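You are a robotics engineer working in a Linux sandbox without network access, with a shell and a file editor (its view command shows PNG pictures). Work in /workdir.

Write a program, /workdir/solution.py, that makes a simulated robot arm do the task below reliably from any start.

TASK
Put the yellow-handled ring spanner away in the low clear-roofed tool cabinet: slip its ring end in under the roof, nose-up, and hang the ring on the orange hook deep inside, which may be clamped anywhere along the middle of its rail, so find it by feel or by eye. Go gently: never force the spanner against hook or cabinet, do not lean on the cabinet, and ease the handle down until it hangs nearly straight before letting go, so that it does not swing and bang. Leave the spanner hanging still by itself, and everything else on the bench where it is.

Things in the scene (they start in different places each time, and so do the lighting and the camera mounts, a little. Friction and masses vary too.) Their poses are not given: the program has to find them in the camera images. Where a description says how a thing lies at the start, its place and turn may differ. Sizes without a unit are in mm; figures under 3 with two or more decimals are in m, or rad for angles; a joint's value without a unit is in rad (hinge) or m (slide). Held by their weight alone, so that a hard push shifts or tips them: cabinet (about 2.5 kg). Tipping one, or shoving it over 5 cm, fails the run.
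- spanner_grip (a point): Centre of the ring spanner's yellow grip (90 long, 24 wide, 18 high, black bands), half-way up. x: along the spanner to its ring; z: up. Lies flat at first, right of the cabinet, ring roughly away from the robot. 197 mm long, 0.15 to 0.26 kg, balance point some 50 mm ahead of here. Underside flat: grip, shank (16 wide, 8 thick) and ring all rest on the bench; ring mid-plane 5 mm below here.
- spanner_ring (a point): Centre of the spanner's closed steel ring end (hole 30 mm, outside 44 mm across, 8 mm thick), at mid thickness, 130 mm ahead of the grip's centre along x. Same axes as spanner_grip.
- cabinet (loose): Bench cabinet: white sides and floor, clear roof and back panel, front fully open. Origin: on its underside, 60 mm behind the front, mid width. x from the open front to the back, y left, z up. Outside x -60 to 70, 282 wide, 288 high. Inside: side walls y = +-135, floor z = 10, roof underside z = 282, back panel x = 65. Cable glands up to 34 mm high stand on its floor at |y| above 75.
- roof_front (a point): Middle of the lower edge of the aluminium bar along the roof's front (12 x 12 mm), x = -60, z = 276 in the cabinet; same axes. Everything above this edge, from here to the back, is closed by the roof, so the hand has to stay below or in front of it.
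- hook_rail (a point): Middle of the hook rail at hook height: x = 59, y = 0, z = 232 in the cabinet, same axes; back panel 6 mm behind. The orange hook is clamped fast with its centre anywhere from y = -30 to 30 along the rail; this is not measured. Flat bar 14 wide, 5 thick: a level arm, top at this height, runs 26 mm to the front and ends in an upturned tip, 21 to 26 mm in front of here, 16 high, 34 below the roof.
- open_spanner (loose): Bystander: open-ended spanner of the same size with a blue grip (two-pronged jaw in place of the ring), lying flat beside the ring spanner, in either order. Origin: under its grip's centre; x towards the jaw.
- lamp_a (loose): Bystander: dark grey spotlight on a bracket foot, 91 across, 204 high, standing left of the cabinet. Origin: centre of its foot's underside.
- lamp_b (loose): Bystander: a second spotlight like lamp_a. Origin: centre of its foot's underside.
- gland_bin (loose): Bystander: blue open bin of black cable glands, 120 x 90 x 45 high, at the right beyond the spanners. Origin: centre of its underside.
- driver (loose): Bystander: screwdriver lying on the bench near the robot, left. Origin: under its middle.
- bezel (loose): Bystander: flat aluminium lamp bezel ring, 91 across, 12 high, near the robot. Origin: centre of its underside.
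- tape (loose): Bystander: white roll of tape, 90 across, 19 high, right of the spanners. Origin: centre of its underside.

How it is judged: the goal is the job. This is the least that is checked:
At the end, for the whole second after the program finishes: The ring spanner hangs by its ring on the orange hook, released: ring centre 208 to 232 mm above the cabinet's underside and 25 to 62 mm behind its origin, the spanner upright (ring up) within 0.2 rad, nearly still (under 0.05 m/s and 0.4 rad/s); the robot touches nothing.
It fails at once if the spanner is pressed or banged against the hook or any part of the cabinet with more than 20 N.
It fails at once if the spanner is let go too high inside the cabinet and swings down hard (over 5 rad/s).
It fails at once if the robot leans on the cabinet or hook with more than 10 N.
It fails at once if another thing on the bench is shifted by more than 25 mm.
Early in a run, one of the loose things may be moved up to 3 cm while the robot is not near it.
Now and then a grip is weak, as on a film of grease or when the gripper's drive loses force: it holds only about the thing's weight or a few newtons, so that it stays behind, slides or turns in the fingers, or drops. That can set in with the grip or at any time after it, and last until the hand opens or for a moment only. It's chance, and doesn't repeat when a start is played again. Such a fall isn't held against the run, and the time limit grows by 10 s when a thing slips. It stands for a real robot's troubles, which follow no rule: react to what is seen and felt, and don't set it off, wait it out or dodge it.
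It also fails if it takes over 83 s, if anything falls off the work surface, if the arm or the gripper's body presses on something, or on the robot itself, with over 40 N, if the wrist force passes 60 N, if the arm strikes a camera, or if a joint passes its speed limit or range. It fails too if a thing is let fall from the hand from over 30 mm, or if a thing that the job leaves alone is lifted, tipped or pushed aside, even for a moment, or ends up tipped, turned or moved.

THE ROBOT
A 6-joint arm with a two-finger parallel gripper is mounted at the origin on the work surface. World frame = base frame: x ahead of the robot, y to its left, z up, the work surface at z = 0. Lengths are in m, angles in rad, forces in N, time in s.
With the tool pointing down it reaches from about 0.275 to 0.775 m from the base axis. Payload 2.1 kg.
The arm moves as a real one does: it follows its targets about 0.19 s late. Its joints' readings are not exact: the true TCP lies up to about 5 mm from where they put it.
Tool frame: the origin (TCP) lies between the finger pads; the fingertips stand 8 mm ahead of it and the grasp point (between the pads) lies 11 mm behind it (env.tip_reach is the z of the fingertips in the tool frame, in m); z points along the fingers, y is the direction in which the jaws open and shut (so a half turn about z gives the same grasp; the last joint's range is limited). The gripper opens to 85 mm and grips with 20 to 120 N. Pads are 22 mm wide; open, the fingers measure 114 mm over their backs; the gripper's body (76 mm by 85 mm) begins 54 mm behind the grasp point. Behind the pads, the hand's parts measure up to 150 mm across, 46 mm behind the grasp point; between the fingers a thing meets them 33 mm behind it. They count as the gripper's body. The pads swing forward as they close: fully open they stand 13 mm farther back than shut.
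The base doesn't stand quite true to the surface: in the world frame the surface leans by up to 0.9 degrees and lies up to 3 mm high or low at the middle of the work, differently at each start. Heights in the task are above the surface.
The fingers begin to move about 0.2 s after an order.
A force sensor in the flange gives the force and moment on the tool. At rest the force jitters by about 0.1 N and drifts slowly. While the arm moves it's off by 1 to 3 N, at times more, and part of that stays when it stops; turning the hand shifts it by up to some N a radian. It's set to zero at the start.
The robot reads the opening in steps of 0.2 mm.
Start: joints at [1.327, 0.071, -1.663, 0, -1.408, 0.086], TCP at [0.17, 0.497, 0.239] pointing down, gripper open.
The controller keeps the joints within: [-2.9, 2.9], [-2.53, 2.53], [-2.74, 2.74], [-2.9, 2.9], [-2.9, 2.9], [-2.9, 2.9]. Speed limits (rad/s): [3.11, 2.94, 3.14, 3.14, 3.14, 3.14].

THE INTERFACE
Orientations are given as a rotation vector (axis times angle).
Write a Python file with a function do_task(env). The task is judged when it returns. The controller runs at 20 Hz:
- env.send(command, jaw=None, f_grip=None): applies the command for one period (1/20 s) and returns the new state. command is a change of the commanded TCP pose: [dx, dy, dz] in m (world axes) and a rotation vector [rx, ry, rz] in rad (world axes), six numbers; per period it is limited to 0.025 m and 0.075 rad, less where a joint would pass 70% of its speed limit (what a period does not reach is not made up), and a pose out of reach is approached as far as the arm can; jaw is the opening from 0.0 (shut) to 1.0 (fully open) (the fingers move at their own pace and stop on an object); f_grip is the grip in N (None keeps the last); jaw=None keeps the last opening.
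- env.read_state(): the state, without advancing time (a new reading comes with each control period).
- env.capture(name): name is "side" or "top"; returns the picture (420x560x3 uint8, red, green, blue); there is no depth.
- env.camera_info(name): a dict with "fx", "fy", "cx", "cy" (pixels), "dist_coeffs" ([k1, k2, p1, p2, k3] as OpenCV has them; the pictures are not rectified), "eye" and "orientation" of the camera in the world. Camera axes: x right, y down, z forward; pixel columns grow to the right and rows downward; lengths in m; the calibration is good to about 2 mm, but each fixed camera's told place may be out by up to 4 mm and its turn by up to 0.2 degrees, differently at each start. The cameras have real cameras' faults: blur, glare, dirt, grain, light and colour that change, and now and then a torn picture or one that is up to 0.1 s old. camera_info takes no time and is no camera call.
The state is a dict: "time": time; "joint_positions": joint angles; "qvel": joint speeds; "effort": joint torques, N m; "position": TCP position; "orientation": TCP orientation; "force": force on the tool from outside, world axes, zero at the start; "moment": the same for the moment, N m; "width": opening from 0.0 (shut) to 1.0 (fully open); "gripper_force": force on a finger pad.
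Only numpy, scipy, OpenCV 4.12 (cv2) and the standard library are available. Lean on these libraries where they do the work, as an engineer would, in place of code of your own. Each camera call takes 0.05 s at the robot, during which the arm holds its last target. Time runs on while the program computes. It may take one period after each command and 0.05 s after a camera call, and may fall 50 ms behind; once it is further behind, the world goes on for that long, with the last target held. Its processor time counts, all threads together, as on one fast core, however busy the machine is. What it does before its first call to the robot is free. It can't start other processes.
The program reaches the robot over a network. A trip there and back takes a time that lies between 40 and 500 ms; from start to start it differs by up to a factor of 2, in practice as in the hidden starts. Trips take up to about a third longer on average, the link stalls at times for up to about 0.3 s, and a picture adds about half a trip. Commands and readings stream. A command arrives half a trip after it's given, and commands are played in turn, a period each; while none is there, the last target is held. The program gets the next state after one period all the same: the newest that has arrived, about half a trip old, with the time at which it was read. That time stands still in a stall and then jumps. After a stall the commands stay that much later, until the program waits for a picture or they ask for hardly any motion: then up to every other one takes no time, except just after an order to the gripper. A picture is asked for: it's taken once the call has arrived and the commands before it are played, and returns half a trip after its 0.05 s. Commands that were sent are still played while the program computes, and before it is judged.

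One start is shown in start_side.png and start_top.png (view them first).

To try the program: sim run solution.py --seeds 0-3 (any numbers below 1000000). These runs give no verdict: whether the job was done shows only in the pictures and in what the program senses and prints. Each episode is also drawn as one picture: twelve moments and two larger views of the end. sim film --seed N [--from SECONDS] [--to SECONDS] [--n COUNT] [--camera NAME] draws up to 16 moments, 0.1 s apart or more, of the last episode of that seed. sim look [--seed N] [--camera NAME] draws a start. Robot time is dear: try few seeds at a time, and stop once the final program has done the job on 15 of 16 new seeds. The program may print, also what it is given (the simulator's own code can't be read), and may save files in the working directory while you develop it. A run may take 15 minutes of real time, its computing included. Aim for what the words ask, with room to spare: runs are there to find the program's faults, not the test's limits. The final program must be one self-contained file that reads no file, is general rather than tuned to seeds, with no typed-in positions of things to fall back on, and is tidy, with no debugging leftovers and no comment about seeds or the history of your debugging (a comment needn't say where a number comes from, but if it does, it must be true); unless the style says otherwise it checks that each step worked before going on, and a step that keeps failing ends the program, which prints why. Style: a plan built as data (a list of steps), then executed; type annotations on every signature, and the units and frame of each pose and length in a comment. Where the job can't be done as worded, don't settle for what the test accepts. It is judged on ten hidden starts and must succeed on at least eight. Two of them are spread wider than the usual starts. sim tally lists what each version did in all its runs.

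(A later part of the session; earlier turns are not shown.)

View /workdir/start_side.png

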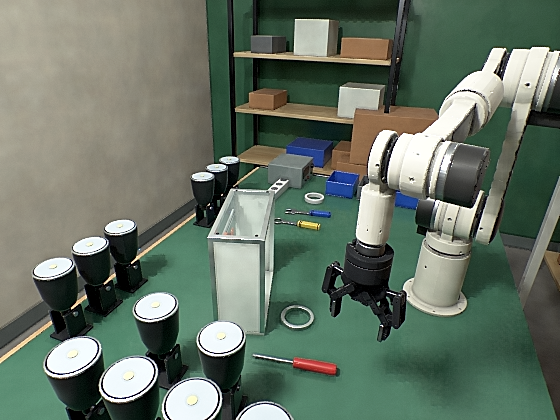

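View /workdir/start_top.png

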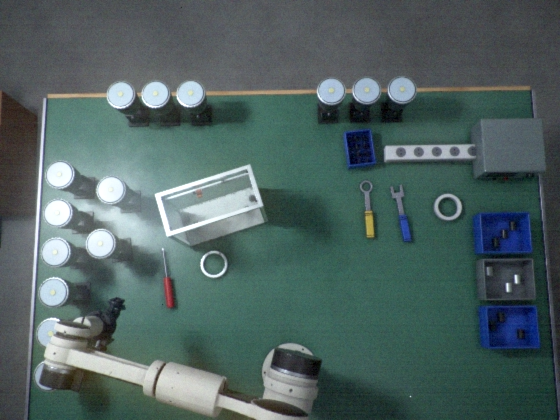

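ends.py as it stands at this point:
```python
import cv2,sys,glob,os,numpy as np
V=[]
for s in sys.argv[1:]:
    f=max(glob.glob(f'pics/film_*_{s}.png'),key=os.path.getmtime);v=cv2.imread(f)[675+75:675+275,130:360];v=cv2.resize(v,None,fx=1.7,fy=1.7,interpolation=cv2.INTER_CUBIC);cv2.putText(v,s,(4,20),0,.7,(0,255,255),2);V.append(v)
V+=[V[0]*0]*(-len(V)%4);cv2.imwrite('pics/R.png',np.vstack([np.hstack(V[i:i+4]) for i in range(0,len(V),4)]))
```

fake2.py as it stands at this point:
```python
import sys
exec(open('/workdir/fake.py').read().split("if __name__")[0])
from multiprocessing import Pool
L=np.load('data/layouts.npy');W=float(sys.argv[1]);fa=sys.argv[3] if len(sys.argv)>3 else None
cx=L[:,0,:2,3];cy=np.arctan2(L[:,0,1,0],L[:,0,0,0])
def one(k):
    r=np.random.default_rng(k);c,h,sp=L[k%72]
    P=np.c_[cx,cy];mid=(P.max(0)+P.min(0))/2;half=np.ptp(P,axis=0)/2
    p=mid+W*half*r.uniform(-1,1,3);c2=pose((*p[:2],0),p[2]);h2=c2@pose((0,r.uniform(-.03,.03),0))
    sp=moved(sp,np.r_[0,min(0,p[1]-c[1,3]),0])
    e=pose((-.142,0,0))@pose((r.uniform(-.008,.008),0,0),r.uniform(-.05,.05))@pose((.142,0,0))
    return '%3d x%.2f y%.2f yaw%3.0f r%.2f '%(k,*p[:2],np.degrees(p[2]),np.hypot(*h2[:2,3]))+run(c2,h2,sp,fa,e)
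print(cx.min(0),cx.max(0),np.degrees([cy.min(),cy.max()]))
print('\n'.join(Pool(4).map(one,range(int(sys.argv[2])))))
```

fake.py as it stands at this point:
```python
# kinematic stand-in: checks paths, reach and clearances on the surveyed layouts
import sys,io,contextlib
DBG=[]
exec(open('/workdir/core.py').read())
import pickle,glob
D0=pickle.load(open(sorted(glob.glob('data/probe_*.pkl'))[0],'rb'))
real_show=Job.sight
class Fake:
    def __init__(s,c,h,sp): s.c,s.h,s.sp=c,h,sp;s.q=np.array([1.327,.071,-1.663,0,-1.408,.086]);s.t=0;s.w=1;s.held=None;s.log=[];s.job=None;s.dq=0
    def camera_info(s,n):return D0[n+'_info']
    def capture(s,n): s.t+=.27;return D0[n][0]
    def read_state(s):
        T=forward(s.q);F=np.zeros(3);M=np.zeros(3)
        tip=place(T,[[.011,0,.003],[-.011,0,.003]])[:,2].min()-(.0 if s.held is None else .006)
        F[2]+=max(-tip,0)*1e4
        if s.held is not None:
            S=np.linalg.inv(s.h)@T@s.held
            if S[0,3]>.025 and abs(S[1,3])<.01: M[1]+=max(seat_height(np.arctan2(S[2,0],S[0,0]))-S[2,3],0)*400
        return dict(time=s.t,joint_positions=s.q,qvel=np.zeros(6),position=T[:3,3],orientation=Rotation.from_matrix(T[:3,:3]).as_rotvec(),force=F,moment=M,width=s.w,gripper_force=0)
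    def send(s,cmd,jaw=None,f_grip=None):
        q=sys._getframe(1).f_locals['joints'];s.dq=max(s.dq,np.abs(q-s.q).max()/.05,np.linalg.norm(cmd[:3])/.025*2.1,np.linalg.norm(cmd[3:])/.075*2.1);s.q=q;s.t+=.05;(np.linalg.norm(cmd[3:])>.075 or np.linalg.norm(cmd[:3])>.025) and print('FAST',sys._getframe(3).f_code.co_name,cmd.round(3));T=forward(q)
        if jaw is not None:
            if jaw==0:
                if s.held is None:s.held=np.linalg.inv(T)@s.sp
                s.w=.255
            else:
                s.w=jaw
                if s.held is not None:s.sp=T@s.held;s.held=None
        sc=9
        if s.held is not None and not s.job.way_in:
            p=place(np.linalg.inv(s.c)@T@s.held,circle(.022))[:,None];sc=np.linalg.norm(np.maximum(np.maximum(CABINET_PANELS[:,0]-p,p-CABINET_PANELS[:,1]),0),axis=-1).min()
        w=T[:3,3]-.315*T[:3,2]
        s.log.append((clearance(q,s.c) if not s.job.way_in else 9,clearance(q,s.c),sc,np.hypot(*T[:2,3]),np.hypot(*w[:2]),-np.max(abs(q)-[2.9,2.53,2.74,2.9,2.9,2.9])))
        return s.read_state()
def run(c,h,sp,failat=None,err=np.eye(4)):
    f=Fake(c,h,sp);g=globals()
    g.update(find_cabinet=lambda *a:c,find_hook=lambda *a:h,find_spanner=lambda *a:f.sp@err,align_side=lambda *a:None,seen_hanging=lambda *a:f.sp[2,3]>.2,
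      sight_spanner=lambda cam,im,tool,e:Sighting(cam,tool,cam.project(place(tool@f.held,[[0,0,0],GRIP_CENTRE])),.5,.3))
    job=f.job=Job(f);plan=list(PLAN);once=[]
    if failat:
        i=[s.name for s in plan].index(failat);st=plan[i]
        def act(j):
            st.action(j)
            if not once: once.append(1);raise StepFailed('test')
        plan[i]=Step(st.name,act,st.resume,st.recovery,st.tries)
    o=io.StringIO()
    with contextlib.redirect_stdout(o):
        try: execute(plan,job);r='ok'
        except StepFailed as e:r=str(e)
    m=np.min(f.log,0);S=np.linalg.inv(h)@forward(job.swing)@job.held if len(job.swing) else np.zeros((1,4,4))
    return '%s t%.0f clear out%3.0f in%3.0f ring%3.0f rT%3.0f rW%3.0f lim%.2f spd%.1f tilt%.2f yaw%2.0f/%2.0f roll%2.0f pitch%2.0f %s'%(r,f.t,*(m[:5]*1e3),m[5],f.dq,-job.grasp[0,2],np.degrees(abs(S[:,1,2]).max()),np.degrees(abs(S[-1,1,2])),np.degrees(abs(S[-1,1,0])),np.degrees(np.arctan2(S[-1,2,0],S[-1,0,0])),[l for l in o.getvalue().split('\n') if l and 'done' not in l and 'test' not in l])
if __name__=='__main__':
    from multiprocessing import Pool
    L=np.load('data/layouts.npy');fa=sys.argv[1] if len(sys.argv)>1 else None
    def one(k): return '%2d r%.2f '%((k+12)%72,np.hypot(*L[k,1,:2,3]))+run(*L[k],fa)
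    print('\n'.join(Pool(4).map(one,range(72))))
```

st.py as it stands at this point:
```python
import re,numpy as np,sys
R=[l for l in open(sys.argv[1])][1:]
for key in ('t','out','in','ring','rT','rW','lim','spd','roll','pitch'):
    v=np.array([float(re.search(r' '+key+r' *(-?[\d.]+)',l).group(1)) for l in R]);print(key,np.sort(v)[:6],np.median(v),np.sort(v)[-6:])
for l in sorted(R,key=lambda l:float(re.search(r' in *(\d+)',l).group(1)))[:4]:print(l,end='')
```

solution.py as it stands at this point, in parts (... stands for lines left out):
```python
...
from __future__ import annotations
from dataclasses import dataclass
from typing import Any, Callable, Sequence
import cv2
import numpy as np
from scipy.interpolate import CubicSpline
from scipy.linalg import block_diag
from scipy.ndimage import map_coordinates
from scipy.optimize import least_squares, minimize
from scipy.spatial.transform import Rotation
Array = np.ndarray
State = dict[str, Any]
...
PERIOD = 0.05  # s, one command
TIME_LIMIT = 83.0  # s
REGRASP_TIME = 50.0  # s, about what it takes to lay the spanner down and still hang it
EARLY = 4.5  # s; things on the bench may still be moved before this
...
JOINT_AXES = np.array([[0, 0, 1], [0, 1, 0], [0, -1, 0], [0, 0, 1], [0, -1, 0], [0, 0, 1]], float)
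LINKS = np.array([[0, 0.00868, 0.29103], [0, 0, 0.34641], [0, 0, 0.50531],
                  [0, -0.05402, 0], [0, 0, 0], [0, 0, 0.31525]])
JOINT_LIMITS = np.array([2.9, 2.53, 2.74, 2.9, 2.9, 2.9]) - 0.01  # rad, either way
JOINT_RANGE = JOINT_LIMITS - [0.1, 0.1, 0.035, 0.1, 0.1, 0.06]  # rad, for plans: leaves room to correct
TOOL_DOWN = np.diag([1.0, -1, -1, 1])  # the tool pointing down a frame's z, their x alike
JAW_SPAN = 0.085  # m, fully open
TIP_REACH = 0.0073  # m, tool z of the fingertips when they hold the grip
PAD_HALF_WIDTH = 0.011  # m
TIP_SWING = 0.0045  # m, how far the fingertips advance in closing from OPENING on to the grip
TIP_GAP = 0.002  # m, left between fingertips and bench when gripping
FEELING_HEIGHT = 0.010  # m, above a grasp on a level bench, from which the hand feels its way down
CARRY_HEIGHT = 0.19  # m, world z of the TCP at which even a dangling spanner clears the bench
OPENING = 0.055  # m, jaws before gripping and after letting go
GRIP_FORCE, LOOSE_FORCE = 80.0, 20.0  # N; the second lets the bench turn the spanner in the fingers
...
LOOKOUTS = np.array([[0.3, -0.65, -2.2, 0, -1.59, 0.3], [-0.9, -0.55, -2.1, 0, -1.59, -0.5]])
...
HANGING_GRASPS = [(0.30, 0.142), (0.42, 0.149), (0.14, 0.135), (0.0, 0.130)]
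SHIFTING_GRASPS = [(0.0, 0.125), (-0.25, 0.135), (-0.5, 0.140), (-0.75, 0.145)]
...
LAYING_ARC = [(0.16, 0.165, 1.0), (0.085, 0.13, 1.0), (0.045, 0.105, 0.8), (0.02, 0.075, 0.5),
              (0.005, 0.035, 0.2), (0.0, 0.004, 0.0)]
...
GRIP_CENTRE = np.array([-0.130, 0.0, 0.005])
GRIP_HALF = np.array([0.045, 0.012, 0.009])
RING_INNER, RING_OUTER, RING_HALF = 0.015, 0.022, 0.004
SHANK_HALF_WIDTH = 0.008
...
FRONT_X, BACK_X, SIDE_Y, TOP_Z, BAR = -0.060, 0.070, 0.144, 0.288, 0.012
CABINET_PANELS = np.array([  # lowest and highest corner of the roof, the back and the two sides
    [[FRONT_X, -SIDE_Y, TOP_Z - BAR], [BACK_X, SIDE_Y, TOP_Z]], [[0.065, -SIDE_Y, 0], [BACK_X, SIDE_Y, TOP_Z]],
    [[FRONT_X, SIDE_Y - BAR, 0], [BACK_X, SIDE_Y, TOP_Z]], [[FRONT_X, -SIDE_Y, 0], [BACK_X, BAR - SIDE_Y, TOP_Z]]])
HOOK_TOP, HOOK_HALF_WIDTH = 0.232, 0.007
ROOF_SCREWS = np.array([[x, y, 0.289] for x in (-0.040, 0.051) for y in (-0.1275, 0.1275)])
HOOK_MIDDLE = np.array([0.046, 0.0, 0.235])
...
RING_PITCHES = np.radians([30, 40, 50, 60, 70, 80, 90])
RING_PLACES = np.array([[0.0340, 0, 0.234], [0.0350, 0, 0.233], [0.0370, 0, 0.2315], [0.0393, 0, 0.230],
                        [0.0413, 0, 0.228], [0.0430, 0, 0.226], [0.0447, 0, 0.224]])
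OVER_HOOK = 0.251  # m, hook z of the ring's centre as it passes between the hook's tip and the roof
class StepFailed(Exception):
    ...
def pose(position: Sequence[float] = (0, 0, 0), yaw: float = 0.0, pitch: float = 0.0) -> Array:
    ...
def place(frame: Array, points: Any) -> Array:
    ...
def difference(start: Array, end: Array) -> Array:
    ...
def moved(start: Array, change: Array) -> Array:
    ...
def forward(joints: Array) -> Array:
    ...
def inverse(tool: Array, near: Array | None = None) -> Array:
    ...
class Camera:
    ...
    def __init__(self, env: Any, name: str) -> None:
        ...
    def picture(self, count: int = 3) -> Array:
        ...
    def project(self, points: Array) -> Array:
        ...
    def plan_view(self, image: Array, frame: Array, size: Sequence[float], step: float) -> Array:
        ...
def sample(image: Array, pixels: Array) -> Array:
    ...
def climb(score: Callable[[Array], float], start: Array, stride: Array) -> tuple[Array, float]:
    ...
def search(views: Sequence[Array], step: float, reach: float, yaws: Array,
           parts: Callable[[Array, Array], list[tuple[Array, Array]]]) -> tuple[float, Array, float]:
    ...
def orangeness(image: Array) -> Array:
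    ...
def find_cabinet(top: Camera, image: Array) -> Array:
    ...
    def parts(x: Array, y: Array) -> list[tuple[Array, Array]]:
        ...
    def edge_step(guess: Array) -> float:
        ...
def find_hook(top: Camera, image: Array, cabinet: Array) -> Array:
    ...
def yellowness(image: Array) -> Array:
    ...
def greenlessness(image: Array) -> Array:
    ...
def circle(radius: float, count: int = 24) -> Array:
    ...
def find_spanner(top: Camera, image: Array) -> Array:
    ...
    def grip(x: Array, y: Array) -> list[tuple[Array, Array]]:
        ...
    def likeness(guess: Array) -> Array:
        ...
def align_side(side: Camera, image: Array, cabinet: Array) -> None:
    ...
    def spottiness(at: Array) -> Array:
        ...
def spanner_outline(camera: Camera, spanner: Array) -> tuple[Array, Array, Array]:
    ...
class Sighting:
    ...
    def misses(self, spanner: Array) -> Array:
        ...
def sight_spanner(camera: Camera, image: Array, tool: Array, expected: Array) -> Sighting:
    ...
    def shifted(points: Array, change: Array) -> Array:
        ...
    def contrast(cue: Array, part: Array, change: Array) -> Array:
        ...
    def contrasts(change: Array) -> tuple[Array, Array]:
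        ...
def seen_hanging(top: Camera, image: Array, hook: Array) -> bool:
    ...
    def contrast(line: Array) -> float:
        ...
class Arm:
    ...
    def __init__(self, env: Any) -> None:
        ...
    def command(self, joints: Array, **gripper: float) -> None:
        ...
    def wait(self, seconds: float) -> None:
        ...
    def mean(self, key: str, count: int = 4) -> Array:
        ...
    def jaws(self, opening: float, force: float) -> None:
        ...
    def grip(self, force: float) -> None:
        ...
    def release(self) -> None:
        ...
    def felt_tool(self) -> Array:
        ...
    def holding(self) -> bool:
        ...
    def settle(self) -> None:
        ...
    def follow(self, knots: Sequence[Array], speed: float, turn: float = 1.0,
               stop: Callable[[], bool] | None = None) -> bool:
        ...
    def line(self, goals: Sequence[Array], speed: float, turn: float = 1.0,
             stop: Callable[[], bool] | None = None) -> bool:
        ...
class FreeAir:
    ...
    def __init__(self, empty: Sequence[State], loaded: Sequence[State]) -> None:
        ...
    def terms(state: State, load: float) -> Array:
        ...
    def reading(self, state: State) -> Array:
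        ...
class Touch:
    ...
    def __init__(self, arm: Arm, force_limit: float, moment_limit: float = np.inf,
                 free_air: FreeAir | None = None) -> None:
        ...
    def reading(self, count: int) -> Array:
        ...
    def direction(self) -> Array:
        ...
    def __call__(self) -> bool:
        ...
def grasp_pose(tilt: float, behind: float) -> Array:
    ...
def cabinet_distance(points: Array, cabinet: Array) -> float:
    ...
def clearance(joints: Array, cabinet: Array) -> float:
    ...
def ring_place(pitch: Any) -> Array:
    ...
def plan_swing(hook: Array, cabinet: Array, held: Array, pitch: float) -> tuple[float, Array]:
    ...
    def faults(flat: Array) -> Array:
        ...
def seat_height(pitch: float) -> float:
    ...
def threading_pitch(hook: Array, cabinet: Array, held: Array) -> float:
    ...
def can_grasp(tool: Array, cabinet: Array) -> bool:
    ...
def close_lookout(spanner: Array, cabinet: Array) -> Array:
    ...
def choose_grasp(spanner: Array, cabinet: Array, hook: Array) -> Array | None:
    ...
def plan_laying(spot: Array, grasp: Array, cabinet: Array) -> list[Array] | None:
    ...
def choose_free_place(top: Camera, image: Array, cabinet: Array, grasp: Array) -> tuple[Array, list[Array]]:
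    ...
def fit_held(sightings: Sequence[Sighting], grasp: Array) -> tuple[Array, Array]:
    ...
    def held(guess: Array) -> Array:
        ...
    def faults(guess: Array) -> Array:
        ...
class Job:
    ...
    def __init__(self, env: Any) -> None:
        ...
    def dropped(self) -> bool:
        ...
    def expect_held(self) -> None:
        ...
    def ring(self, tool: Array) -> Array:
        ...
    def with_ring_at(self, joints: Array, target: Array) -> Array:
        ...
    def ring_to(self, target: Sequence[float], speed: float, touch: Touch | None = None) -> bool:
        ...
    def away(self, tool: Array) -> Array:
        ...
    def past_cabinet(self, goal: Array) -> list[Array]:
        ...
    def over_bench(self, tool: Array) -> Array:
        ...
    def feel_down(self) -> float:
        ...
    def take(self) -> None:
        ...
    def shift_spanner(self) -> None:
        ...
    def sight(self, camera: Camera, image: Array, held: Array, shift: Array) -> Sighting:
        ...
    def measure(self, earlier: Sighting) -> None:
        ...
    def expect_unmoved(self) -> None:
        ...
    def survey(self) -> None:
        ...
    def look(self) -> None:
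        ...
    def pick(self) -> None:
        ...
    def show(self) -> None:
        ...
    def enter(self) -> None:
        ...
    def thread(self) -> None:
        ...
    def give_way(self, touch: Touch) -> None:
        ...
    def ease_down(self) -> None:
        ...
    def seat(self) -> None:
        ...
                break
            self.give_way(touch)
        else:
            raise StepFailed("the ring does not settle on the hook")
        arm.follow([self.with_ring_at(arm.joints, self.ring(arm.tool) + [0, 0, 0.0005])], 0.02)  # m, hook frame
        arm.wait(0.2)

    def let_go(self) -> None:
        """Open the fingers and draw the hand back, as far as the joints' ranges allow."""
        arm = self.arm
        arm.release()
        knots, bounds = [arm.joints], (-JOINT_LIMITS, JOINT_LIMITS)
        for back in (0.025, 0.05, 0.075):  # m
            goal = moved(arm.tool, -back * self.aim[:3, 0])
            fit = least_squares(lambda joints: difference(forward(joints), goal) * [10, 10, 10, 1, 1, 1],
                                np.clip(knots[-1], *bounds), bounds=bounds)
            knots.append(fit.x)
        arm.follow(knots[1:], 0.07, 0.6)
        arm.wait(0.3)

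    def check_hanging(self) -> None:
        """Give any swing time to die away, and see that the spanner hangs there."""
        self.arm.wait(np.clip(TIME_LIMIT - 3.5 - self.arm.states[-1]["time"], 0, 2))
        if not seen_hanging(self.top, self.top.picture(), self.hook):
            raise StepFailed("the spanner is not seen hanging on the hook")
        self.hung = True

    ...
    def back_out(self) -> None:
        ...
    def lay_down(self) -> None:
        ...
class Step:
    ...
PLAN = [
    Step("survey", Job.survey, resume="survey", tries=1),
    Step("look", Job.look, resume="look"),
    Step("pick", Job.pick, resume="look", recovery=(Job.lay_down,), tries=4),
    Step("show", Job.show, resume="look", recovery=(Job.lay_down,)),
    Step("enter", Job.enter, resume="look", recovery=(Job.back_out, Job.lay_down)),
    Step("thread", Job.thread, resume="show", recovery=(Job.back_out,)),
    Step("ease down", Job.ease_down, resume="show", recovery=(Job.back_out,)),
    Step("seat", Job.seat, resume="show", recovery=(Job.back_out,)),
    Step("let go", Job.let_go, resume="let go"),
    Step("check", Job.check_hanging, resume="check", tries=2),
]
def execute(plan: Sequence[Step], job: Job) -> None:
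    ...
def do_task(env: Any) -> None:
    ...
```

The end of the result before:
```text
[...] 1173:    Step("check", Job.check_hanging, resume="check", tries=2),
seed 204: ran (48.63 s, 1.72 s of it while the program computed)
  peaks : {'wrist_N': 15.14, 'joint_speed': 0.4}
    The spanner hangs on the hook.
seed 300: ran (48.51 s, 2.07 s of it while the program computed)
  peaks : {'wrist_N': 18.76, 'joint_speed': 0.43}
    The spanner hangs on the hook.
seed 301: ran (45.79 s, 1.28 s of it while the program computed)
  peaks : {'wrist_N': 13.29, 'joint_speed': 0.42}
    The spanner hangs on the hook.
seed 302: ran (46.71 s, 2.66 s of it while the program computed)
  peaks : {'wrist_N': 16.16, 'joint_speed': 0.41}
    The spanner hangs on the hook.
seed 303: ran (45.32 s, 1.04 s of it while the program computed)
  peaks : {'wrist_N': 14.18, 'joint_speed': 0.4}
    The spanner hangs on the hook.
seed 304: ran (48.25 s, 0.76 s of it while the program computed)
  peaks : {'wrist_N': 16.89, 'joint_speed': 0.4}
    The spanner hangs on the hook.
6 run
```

```bash
cd /workdir && sim run solution.py --seeds 305-310 | grep -v -e ': done$' -e printed -e drawn | sed 's/(forces.*limit)//'
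```

```text
seed 305: ran (48.1 s, 2.52 s of it while the program computed)
  peaks : {'wrist_N': 19.72, 'joint_speed': 0.42}
    The spanner hangs on the hook.
seed 306: ran (46.53 s, 1.79 s of it while the program computed)
  peaks : {'wrist_N': 18.7, 'joint_speed': 0.4}
    The spanner hangs on the hook.
seed 307: ran (56.6 s, 2.64 s of it while the program computed)
  peaks : {'wrist_N': 12.24, 'joint_speed': 0.41}
     16.2 s  pick: the spanner has left the fingers
    The spanner hangs on the hook.
seed 308: stopped at 42.54 s: the force at the wrist passed 60 N (42.54 s, 2.86 s of it while the program computed)
  peaks : {'wrist_N': 60.3, 'joint_speed': 0.4}
seed 309: ran (45.24 s, 0.82 s of it while the program computed)
  peaks : {'wrist_N': 13.41, 'joint_speed': 0.4}
    The spanner hangs on the hook.
seed 310: ran (44.04 s, 0.72 s of it while the program computed)
  peaks : {'wrist_N': 17.09, 'joint_speed': 0.42}
    The spanner hangs on the hook.
6 run
```

```bash
cd /workdir && sim film --seed 308 --from 35 --to 42.5 --n 16 --camera side; cp $(ls -t pics/film_*_308.png | head -1) pics/F.png; cp $(ls -t pics/part_*_308.png | head -1) pics/S.png
```

View /workdir/pics/F.png

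View /workdir/pics/S.png

```text
picture: /workdir/pics/part_11_308.png
```

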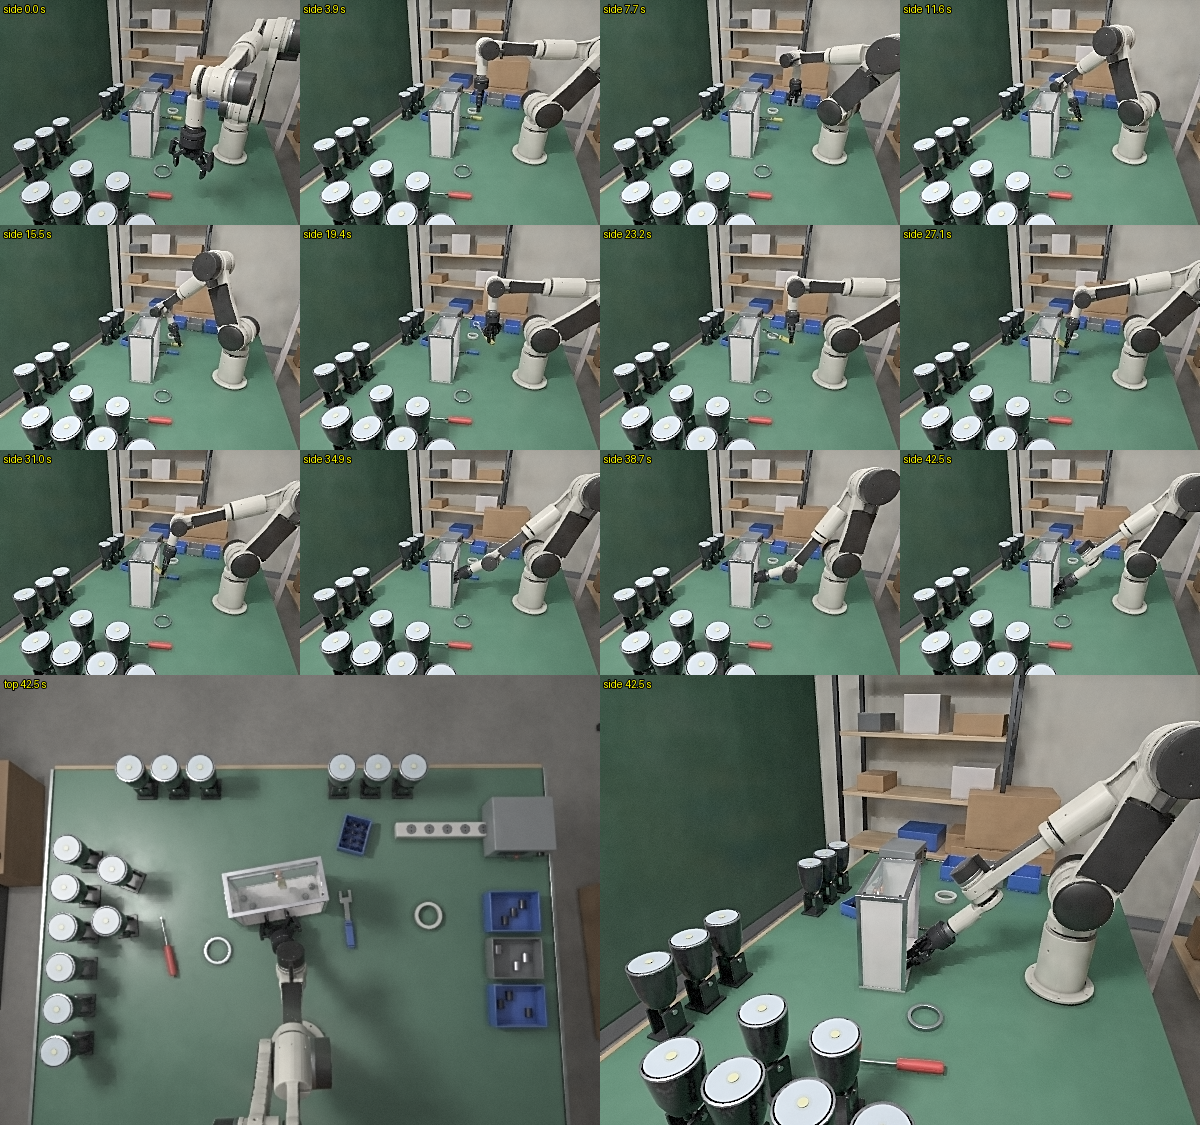

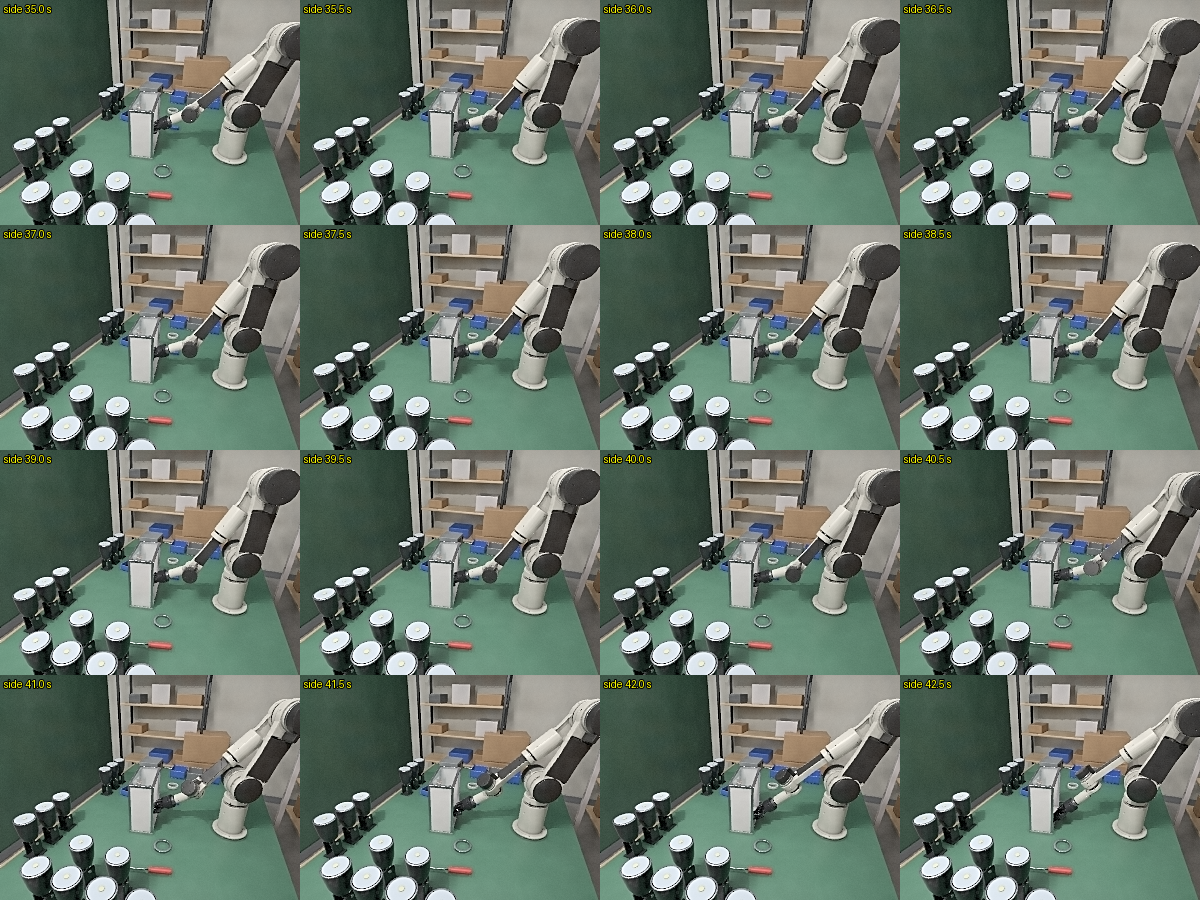

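```bash
cd /workdir && sim look --seed 308 --camera top; ls -t pics/*.png | head -2; cat > fake4.py <<'E'
import sys
exec(open('/workdir/fake.py').read().split("if __name__")[0].replace('/workdir/core.py',sys.argv[1]))
np.set_printoptions(precision=2,suppress=True,linewidth=200)
import os
class E:
    def __init__(s,d):s.d=d
    def camera_info(s,n):return s.d[n+'_info']
D=[pickle.load(open(f,'rb')) for f in sorted(glob.glob('data/probe_*.pkl'))]
i=dict(D[0]['top_info']);i['eye']=np.mean([d['top_info']['eye'] for d in D],0);i['orientation']=Rotation.from_rotvec([d['top_info']['orientation'] for d in D]).mean().as_rotvec()
top=Camera(E({'top_info':i}),'top');img=cv2.imread(max(glob.glob('pics/look*308*'),key=os.path.getmtime))[...,::-1].astype(np.float32)
c=find_cabinet(top,img);h=find_hook(top,img,c);sp=find_spanner(top,img);print(h[:2,3],h[:2,0])
old=Fake.send
def send2(s,cmd,**k):
    joints=sys._getframe(1).f_locals['joints'];r=old(s,cmd,**k)
    if sys._getframe(3).f_code.co_name=='let_go' and len(s.log)%6==0:print('  t%.1f'%s.t,s.q.round(2),(place(np.linalg.inv(s.h),r['position'])*1e3).round(),file=sys.stderr)
    return r
Fake.send=send2
for dx in (0,-.02):print(run(moved(c,np.array([dx,0,0])),moved(h,np.array([dx,0,0])),sp),file=sys.stderr)
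E
python3 fake4.py /workdir/solution.py
```

```text
picture: /workdir/pics/look_62.png
pics/look_62.png
pics/S.png
Traceback (most recent call last):
  File "/workdir/fake4.py", line 10, in <module>
    top=Camera(E({'top_info':i}),'top');img=cv2.imread(max(glob.glob('pics/look*308*'),key=os.path.getmtime))[...,::-1].astype(np.float32)
                                                       ~~~^^^^^^^^^^^^^^^^^^^^^^^^^^^^^^^^^^^^^^^^^^^^^^^^^^
ValueError: max() iterable argument is empty
```

```bash
cd /workdir && python3 -c "import cv2;print(cv2.imread('pics/look_62.png').shape)"; sed -i "s#pics/look\*308\*#pics/look_62.png#" fake4.py; python3 fake4.py /workdir/solution.py
```

```text
(420, 560, 3)
[0.5  0.05] [0.98 0.18]
'seat' failed 3 times: the ring does not settle on the hook t103 clear out 99 in 14 ring 33 rT255 rW227 lim0.04 spd1.9 tilt0.30 yaw 4/ 1 roll 0 pitch90 [' 39.3 s  seat: the ring does not settle on the hook', ' 70.9 s  seat: the ring does not settle on the hook', '102.6 s  seat: the ring does not settle on the hook']
'seat' failed 3 times: the ring does not settle on the hook t103 clear out 82 in 14 ring 30 rT234 rW224 lim0.04 spd1.9 tilt0.41 yaw 5/ 5 roll 0 pitch90 [' 39.3 s  seat: the ring does not settle on the hook', ' 71.0 s  seat: the ring does not settle on the hook', '102.7 s  seat: the ring does not settle on the hook']
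```

```bash
cd /workdir && sed -i 's/: M\[1\]+=max(seat_height(np.arctan2(S\[2,0\],S\[0,0\]))-S\[2,3\],0)\*400/: pen=max(seat_height(np.arctan2(S[2,0],S[0,0]))-S[2,3],0);M[1]+=pen*400;F[2]+=pen*3000/' fake.py; python3 fake4.py /workdir/solution.py; python3 - <<'E'
import pickle,glob,numpy as np
np.set_printoptions(precision=2,suppress=True,linewidth=200)
exec(open('/workdir/src/a_head.py').read())
for f in sorted(glob.glob('/workdir/data/run_*.pkl')):
    d=pickle.load(open(f,'rb'));S=d['states'];m=dict(d['marks'])
    if 'check' not in m:continue
    Q=np.array([s['joint_positions'] for s in S]);P=place(np.linalg.inv(d['job']['aim']),np.array([s['position'] for s in S[m['let go']:]]))
    print(f[-9:-4],'q3 min before %.3f'%Q[:m['let go'],2].min(),'after %.3f'%Q[m['let go']:,2].min(),'swing end err',Q[m['seat']-1]-d['job']['swing'][-1],'retreat',(P[-1]-P[0])*1e3,Q[-1])
E
```

```text
[0.5  0.05] [0.98 0.18]
20072 q3 min before -2.292 after -2.430 swing end err [ 0.   -0.01 -0.01  0.   -0.    0.  ] retreat [-75.38   0.06  -0.38] [ 0.4   0.18 -2.43 -2.57 -0.66  2.84]
21070 q3 min before -2.702 after -2.730 swing end err [-0.   -0.01 -0.   -0.   -0.    0.  ] retreat [-73.81   1.14  -1.25] [ 0.82 -0.26 -2.73  1.07  0.68 -0.65]
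21796 q3 min before -2.490 after -2.619 swing end err [ 0.   -0.01 -0.    0.    0.   -0.  ] retreat [-73.65   0.47   0.05] [ 0.48  0.01 -2.62 -2.44 -0.7   2.8 ]
21837 q3 min before -2.400 after -2.503 swing end err [-0. -0. -0. -0.  0.  0.] retreat [-75.24  -0.11   0.15] [ 0.37  0.15 -2.5   0.46  0.81 -0.21]
22482 q3 min before -2.593 after -2.610 swing end err [ 0.   -0.01 -0.    0.    0.   -0.  ] retreat [-75.31  -0.09  -0.35] [ 0.79  0.18 -2.61 -2.21 -1.04  2.85]
22853 q3 min before -2.672 after -2.730 swing end err [-0.   -0.01 -0.   -0.   -0.    0.  ] retreat [-73.35   0.77  -1.79] [ 0.5  -0.01 -2.73  0.52  0.91 -0.21]
22861 q3 min before -2.698 after -2.601 swing end err [ 0. -0. -0.  0. -0. -0.] retreat [-75.19   0.01  -0.26] [ 0.27  0.5  -2.6   0.06  1.52 -0.01]
22976 q3 min before -2.653 after -2.636 swing end err [ 0.   -0.01 -0.    0.    0.   -0.  ] retreat [-75.25   0.01  -0.19] [ 0.94  0.15 -2.64 -2.11 -1.05  2.84]
22998 q3 min before -2.583 after -2.490 swing end err [ 0.   -0.02 -0.    0.01  0.01 -0.01] retreat [-74.98   0.08   0.29] [ 0.59  0.2  -2.49 -2.38 -0.91  2.82]
23158 q3 min before -2.576 after -2.372 swing end err [ 0.   -0.01 -0.01  0.   -0.    0.  ] retreat [-75.33   0.    -0.38] [ 0.55  0.34 -2.37 -2.47 -0.9   2.85]
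23590 q3 min before -2.442 after -2.553 swing end err [ 0.   -0.02 -0.    0.   -0.01  0.  ] retreat [-75.21  -0.02  -0.16] [ 0.3   0.21 -2.55 -0.03  0.89 -0.02]
24229 q3 min before -2.388 after -2.518 swing end err [ 0. -0. -0.  0. -0. -0.] retreat [-75.33   0.03  -0.29] [ 0.46  0.13 -2.52 -2.53 -0.71  2.83]
24598 q3 min before -2.698 after -2.730 swing end err [ 0.   -0.01 -0.    0.   -0.   -0.  ] retreat [-74.83   0.42  -0.16] [ 0.96  0.1  -2.73 -2.03 -1.13  2.82]
24742 q3 min before -2.642 after -2.685 swing end err [-0.   -0.01 -0.   -0.   -0.    0.  ] retreat [-75.37  -0.04  -0.36] [ 0.35 -0.01 -2.69  0.33  0.81 -0.14]
26076 q3 min before -2.684 after -2.730 swing end err [-0.   -0.01 -0.   -0.   -0.    0.  ] retreat [-73.95   0.89  -1.29] [ 0.73 -0.22 -2.73  0.91  0.68 -0.51]
26421 q3 min before -2.598 after -2.507 swing end err [ 0. -0. -0.  0. -0. -0.] retreat [-75.3   -0.02  -0.6 ] [ 0.23  0.48 -2.51  0.14  1.41 -0.04]
26856 q3 min before -2.583 after -2.586 swing end err [ 0.   -0.01 -0.    0.    0.   -0.  ] retreat [-75.43   0.01  -0.45] [ 0.43  0.08 -2.59 -2.51 -0.74  2.83]
27118 q3 min before -2.682 after -2.730 swing end err [ 0.01 -0.01 -0.01  0.01 -0.   -0.  ] retreat [-72.69   2.69  -1.82] [ 0.85 -0.   -2.73 -2.08 -0.93  2.72]
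  t36.2 [ 0.21  0.06 -2.66  0.07  0.83 -0.03] [31.  0. 79.]
  t36.5 [ 0.22  0.   -2.72  0.07  0.84 -0.03] [11.  0. 79.]
  t36.8 [ 0.26  0.04 -2.73  0.15  0.94 -0.06] [ 2.  2. 85.]
  t37.1 [ 0.33  0.17 -2.72  0.25  1.12 -0.08] [-15.   0.  74.]
  t37.4 [ 0.37  0.28 -2.73  0.3   1.29 -0.06] [-33.   1.  73.]
  t37.7 [ 0.38  0.29 -2.73  0.3   1.3  -0.06] [-35.   1.  73.]
ok t41 clear out 99 in 14 ring 33 rT255 rW152 lim0.01 spd1.9 tilt0.30 yaw 4/ 1 roll 0 pitch90 []
  t36.2 [ 0.3  -0.14 -2.69  0.35  0.57 -0.21] [32.  1. 73.]
  t36.5 [ 0.34 -0.23 -2.73  0.51  0.53 -0.35] [14.  1. 72.]
  t36.8 [ 0.34 -0.32 -2.73  0.69  0.45 -0.53] [ 7. -3. 78.]
  t37.1 [ 0.32 -0.39 -2.73  0.85  0.36 -0.71] [ 1. -5. 78.]
  t37.4 [ 0.3  -0.44 -2.73  1.01  0.3  -0.89] [-6. -1. 75.]
  t37.7 [ 0.39 -0.38 -2.73  1.12  0.43 -0.91] [-15.   3.  66.]
  t38.0 [ 0.49 -0.29 -2.73  1.12  0.61 -0.82] [-23.   2.  61.]
  t38.3 [ 0.6  -0.2  -2.73  1.1   0.79 -0.7 ] [-30.   4.  65.]
  t38.6 [ 0.62 -0.18 -2.73  1.1   0.83 -0.67] [-32.   5.  67.]
ok t42 clear out 82 in 14 ring 30 rT234 rW181 lim0.01 spd1.9 tilt0.41 yaw 5/ 5 roll 0 pitch90 []
```

```bash
cd /workdir && python3 - <<'E'
s=open('solution.py').read()
a=s.index('    def let_go');b=s.index('    def check_hanging')
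s=s[:a]+'''    def let_go(self) -> None:
        """Open the fingers and draw them off the grip, back along the last half of the swing.

        A straight way back would run the elbow into its limit if the cabinet is near the base.
        """
        self.arm.release()
        self.arm.follow(self.way_round[::-1][:len(self.swing) // 2], 0.06, 0.7)
        self.arm.wait(0.3)

'''+s[b:]
open('solution.py','w').write(s)
s=open('fake.py').read().replace('/workdir/core.py','/workdir/solution.py')
s=s.replace("        return s.read_state()\ndef run","""        if sys._getframe(3).f_code.co_name=='let_go' and s.held is None:
            g=place(np.linalg.inv(T)@s.sp,[[x,y,z] for x in np.linspace(-.175,-.085,10) for y in (-.012,.012) for z in (-.004,.014)]);near=(np.abs(g[:,0])<.012)&(g[:,2]<.005)
            s.gap=min(getattr(s,'gap',1),*(.0275-np.abs(g[near,1])),1);s.end=g[:,2].min()
        return s.read_state()
def run""").replace("return '%s t%.0f","return 'gap%3.0f end%3.0f '%(getattr(f,'gap',0)*1e3,getattr(f,'end',0)*1e3)+'%s t%.0f")
open('fake.py','w').write(s)
E
sed -i "s/for key in (/for key in ('gap','end',/" st.py; OMP_NUM_THREADS=1 python3 fake2.py 1.3 200 > f2.txt; grep -c ' ok ' f2.txt; grep -v ' ok .*\[\]' f2.txt | cut -c1-330; python3 st.py f2.txt | head -12
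```

```text
200
[ 0.45633019 -0.00100126] [0.65810683 0.29085463] [ 0.21794165 21.37683837]
gap [-1. -1. -0.  0.  1.  1.] 12.5 [15. 15. 15. 15. 15. 15.]
end [13. 14. 14. 15. 15. 15.] 27.0 [39. 40. 40. 40. 43. 44.]
t [40. 40. 40. 40. 40. 40.] 42.0 [47. 47. 58. 58. 58. 59.]
out [22. 23. 27. 29. 30. 32.] 141.5 [179. 179. 184. 184. 184. 184.]
in [11. 12. 12. 12. 12. 12.] 14.0 [21. 21. 22. 24. 26. 27.]
ring [23. 23. 24. 25. 25. 25.] 83.0 [94. 94. 94. 94. 94. 94.]
rT [193. 201. 201. 203. 204. 205.] 276.0 [297. 297. 297. 298. 298. 298.]
rW [199. 202. 203. 206. 206. 207.] 271.5 [292. 293. 293. 294. 295. 295.]
lim [0.02 0.03 0.04 0.04 0.04 0.04] 0.155 [0.5  0.5  0.51 0.51 0.51 0.51]
spd [1.9 1.9 1.9 1.9 1.9 1.9] 1.9 [1.9 1.9 1.9 1.9 1.9 1.9]
roll [0. 0. 0. 0. 0. 0.] 0.0 [0. 1. 1. 1. 1. 1.]
pitch [89. 90. 90. 90. 90. 90.] 90.0 [90. 90. 90. 90. 90. 90.]
```

```bash
cd /workdir && python3 - <<'E'
s=open('solution.py').read()
a=s.index('    def let_go');b=s.index('    def check_hanging')
s=s[:a]+'''    def let_go(self) -> None:
        """Open the fingers and draw them off the grip along the last half of the swing, less its sideways drift.

        A straight way back would run the elbow into its limit if the cabinet is near the base.
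        """
        arm, knots = self.arm, []
        arm.release()
        for joints in self.way_round[::-1][:len(self.swing) // 2]:
            tool = forward(joints)
            drift = (tool[:3, 3] - arm.tool[:3, 3]) @ self.aim[:3, 1]  # m, hook y
            knots.append(self.with_ring_at(joints, self.ring(tool) - [0, drift, 0]))
        arm.follow(knots, 0.06, 0.7)
        arm.wait(0.3)

'''+s[b:]
open('solution.py','w').write(s)
E
awk 'length>120' solution.py; OMP_NUM_THREADS=1 python3 fake2.py 1.3 200 > f2.txt; grep -c ' ok ' f2.txt; grep -v ' ok .*\[\]' f2.txt | cut -c1-330; python3 st.py f2.txt | head -12
```

```text
200
[ 0.45633019 -0.00100126] [0.65810683 0.29085463] [ 0.21794165 21.37683837]
gap [4. 4. 4. 5. 7. 8.] 15.0 [15. 15. 15. 15. 15. 15.]
end [12. 13. 14. 14. 14. 15.] 27.0 [39. 40. 40. 40. 43. 43.]
t [40. 40. 40. 40. 40. 40.] 42.0 [47. 47. 58. 58. 58. 59.]
out [22. 23. 27. 29. 30. 32.] 141.5 [179. 179. 184. 184. 184. 184.]
in [12. 12. 12. 12. 12. 12.] 14.0 [21. 21. 22. 24. 26. 27.]
ring [23. 23. 24. 25. 25. 25.] 83.0 [94. 94. 94. 94. 94. 94.]
rT [193. 201. 201. 203. 204. 205.] 276.0 [297. 297. 297. 298. 298. 298.]
rW [199. 202. 203. 206. 206. 207.] 271.5 [292. 293. 293. 294. 295. 295.]
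lim [0.01 0.02 0.03 0.03 0.04 0.04] 0.15 [0.5  0.5  0.51 0.51 0.51 0.51]
spd [1.9 1.9 1.9 1.9 1.9 1.9] 1.9 [1.9 1.9 1.9 1.9 1.9 1.9]
roll [0. 0. 0. 0. 0. 0.] 0.0 [0. 1. 1. 1. 1. 1.]
pitch [89. 90. 90. 90. 90. 90.] 90.0 [90. 90. 90. 90. 90. 90.]
```

```bash
cd /workdir && sim run solution.py --seeds 308,400-404 | grep -v -e ': done$' -e printed -e drawn | sed 's/(forces.*limit)//'; python3 ends.py 308 400 401 402 403 404
```

View /workdir/pics/R.png

```text
seed 308: ran (44.7 s, 1.28 s of it while the program computed)
  peaks : {'wrist_N': 16.85, 'joint_speed': 0.4}
    The spanner hangs on the hook.
seed 400: ran (46.92 s, 1.26 s of it while the program computed)
  peaks : {'wrist_N': 15.51, 'joint_speed': 0.42}
    The spanner hangs on the hook.
seed 401: ran (45.11 s, 0.58 s of it while the program computed)
  peaks : {'wrist_N': 16.82, 'joint_speed': 0.43}
    The spanner hangs on the hook.
seed 402: ran (45.97 s, 1.15 s of it while the program computed)
  peaks : {'wrist_N': 12.49, 'joint_speed': 0.39}
    The spanner hangs on the hook.
seed 403: ran (45.49 s, 1.02 s of it while the program computed)
  peaks : {'wrist_N': 19.06, 'joint_speed': 0.44}
    The spanner hangs on the hook.
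seed 404: ran (45.73 s, 0.55 s of it while the program computed)
  peaks : {'wrist_N': 17.52, 'joint_speed': 0.4}
    The spanner hangs on the hook.
6 run
```

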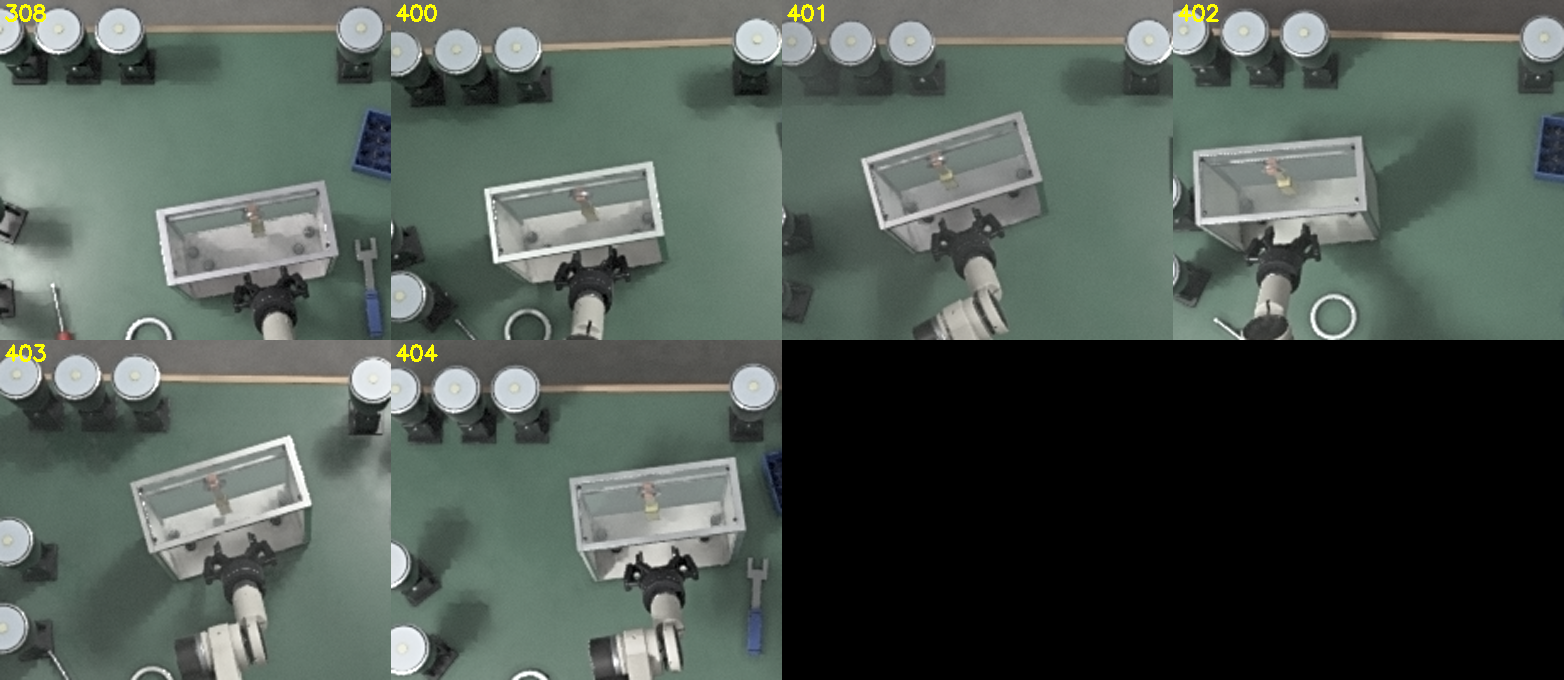

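```bash
cd /workdir && sim run solution.py --seeds 405-410 | grep -v -e ': done$' -e printed -e drawn | sed 's/(forces.*limit)//'
```

```text
seed 405: ran (67.99 s, 1.7 s of it while the program computed)
  peaks : {'wrist_N': 40.79, 'joint_speed': 0.4}
    The spanner hangs on the hook.
seed 406: ran (67.19 s, 2.11 s of it while the program computed)
  peaks : {'wrist_N': 39.04, 'joint_speed': 0.44}
    The spanner hangs on the hook.
seed 407: ran (45.39 s, 2.21 s of it while the program computed)
  peaks : {'wrist_N': 11.41, 'joint_speed': 0.4}
    The spanner hangs on the hook.
seed 408: ran (64.4 s, 3.37 s of it while the program computed)
  peaks : {'wrist_N': 17.83, 'joint_speed': 0.41}
     18.1 s  pick: the spanner has left the fingers
    The spanner hangs on the hook.
seed 409: ran (48.01 s, 2.5 s of it while the program computed)
  peaks : {'wrist_N': 11.71, 'joint_speed': 0.4}
    The spanner hangs on the hook.
seed 410: ran (48.46 s, 1.36 s of it while the program computed)
  peaks : {'wrist_N': 15.19, 'joint_speed': 0.4}
    The spanner hangs on the hook.
6 run
```

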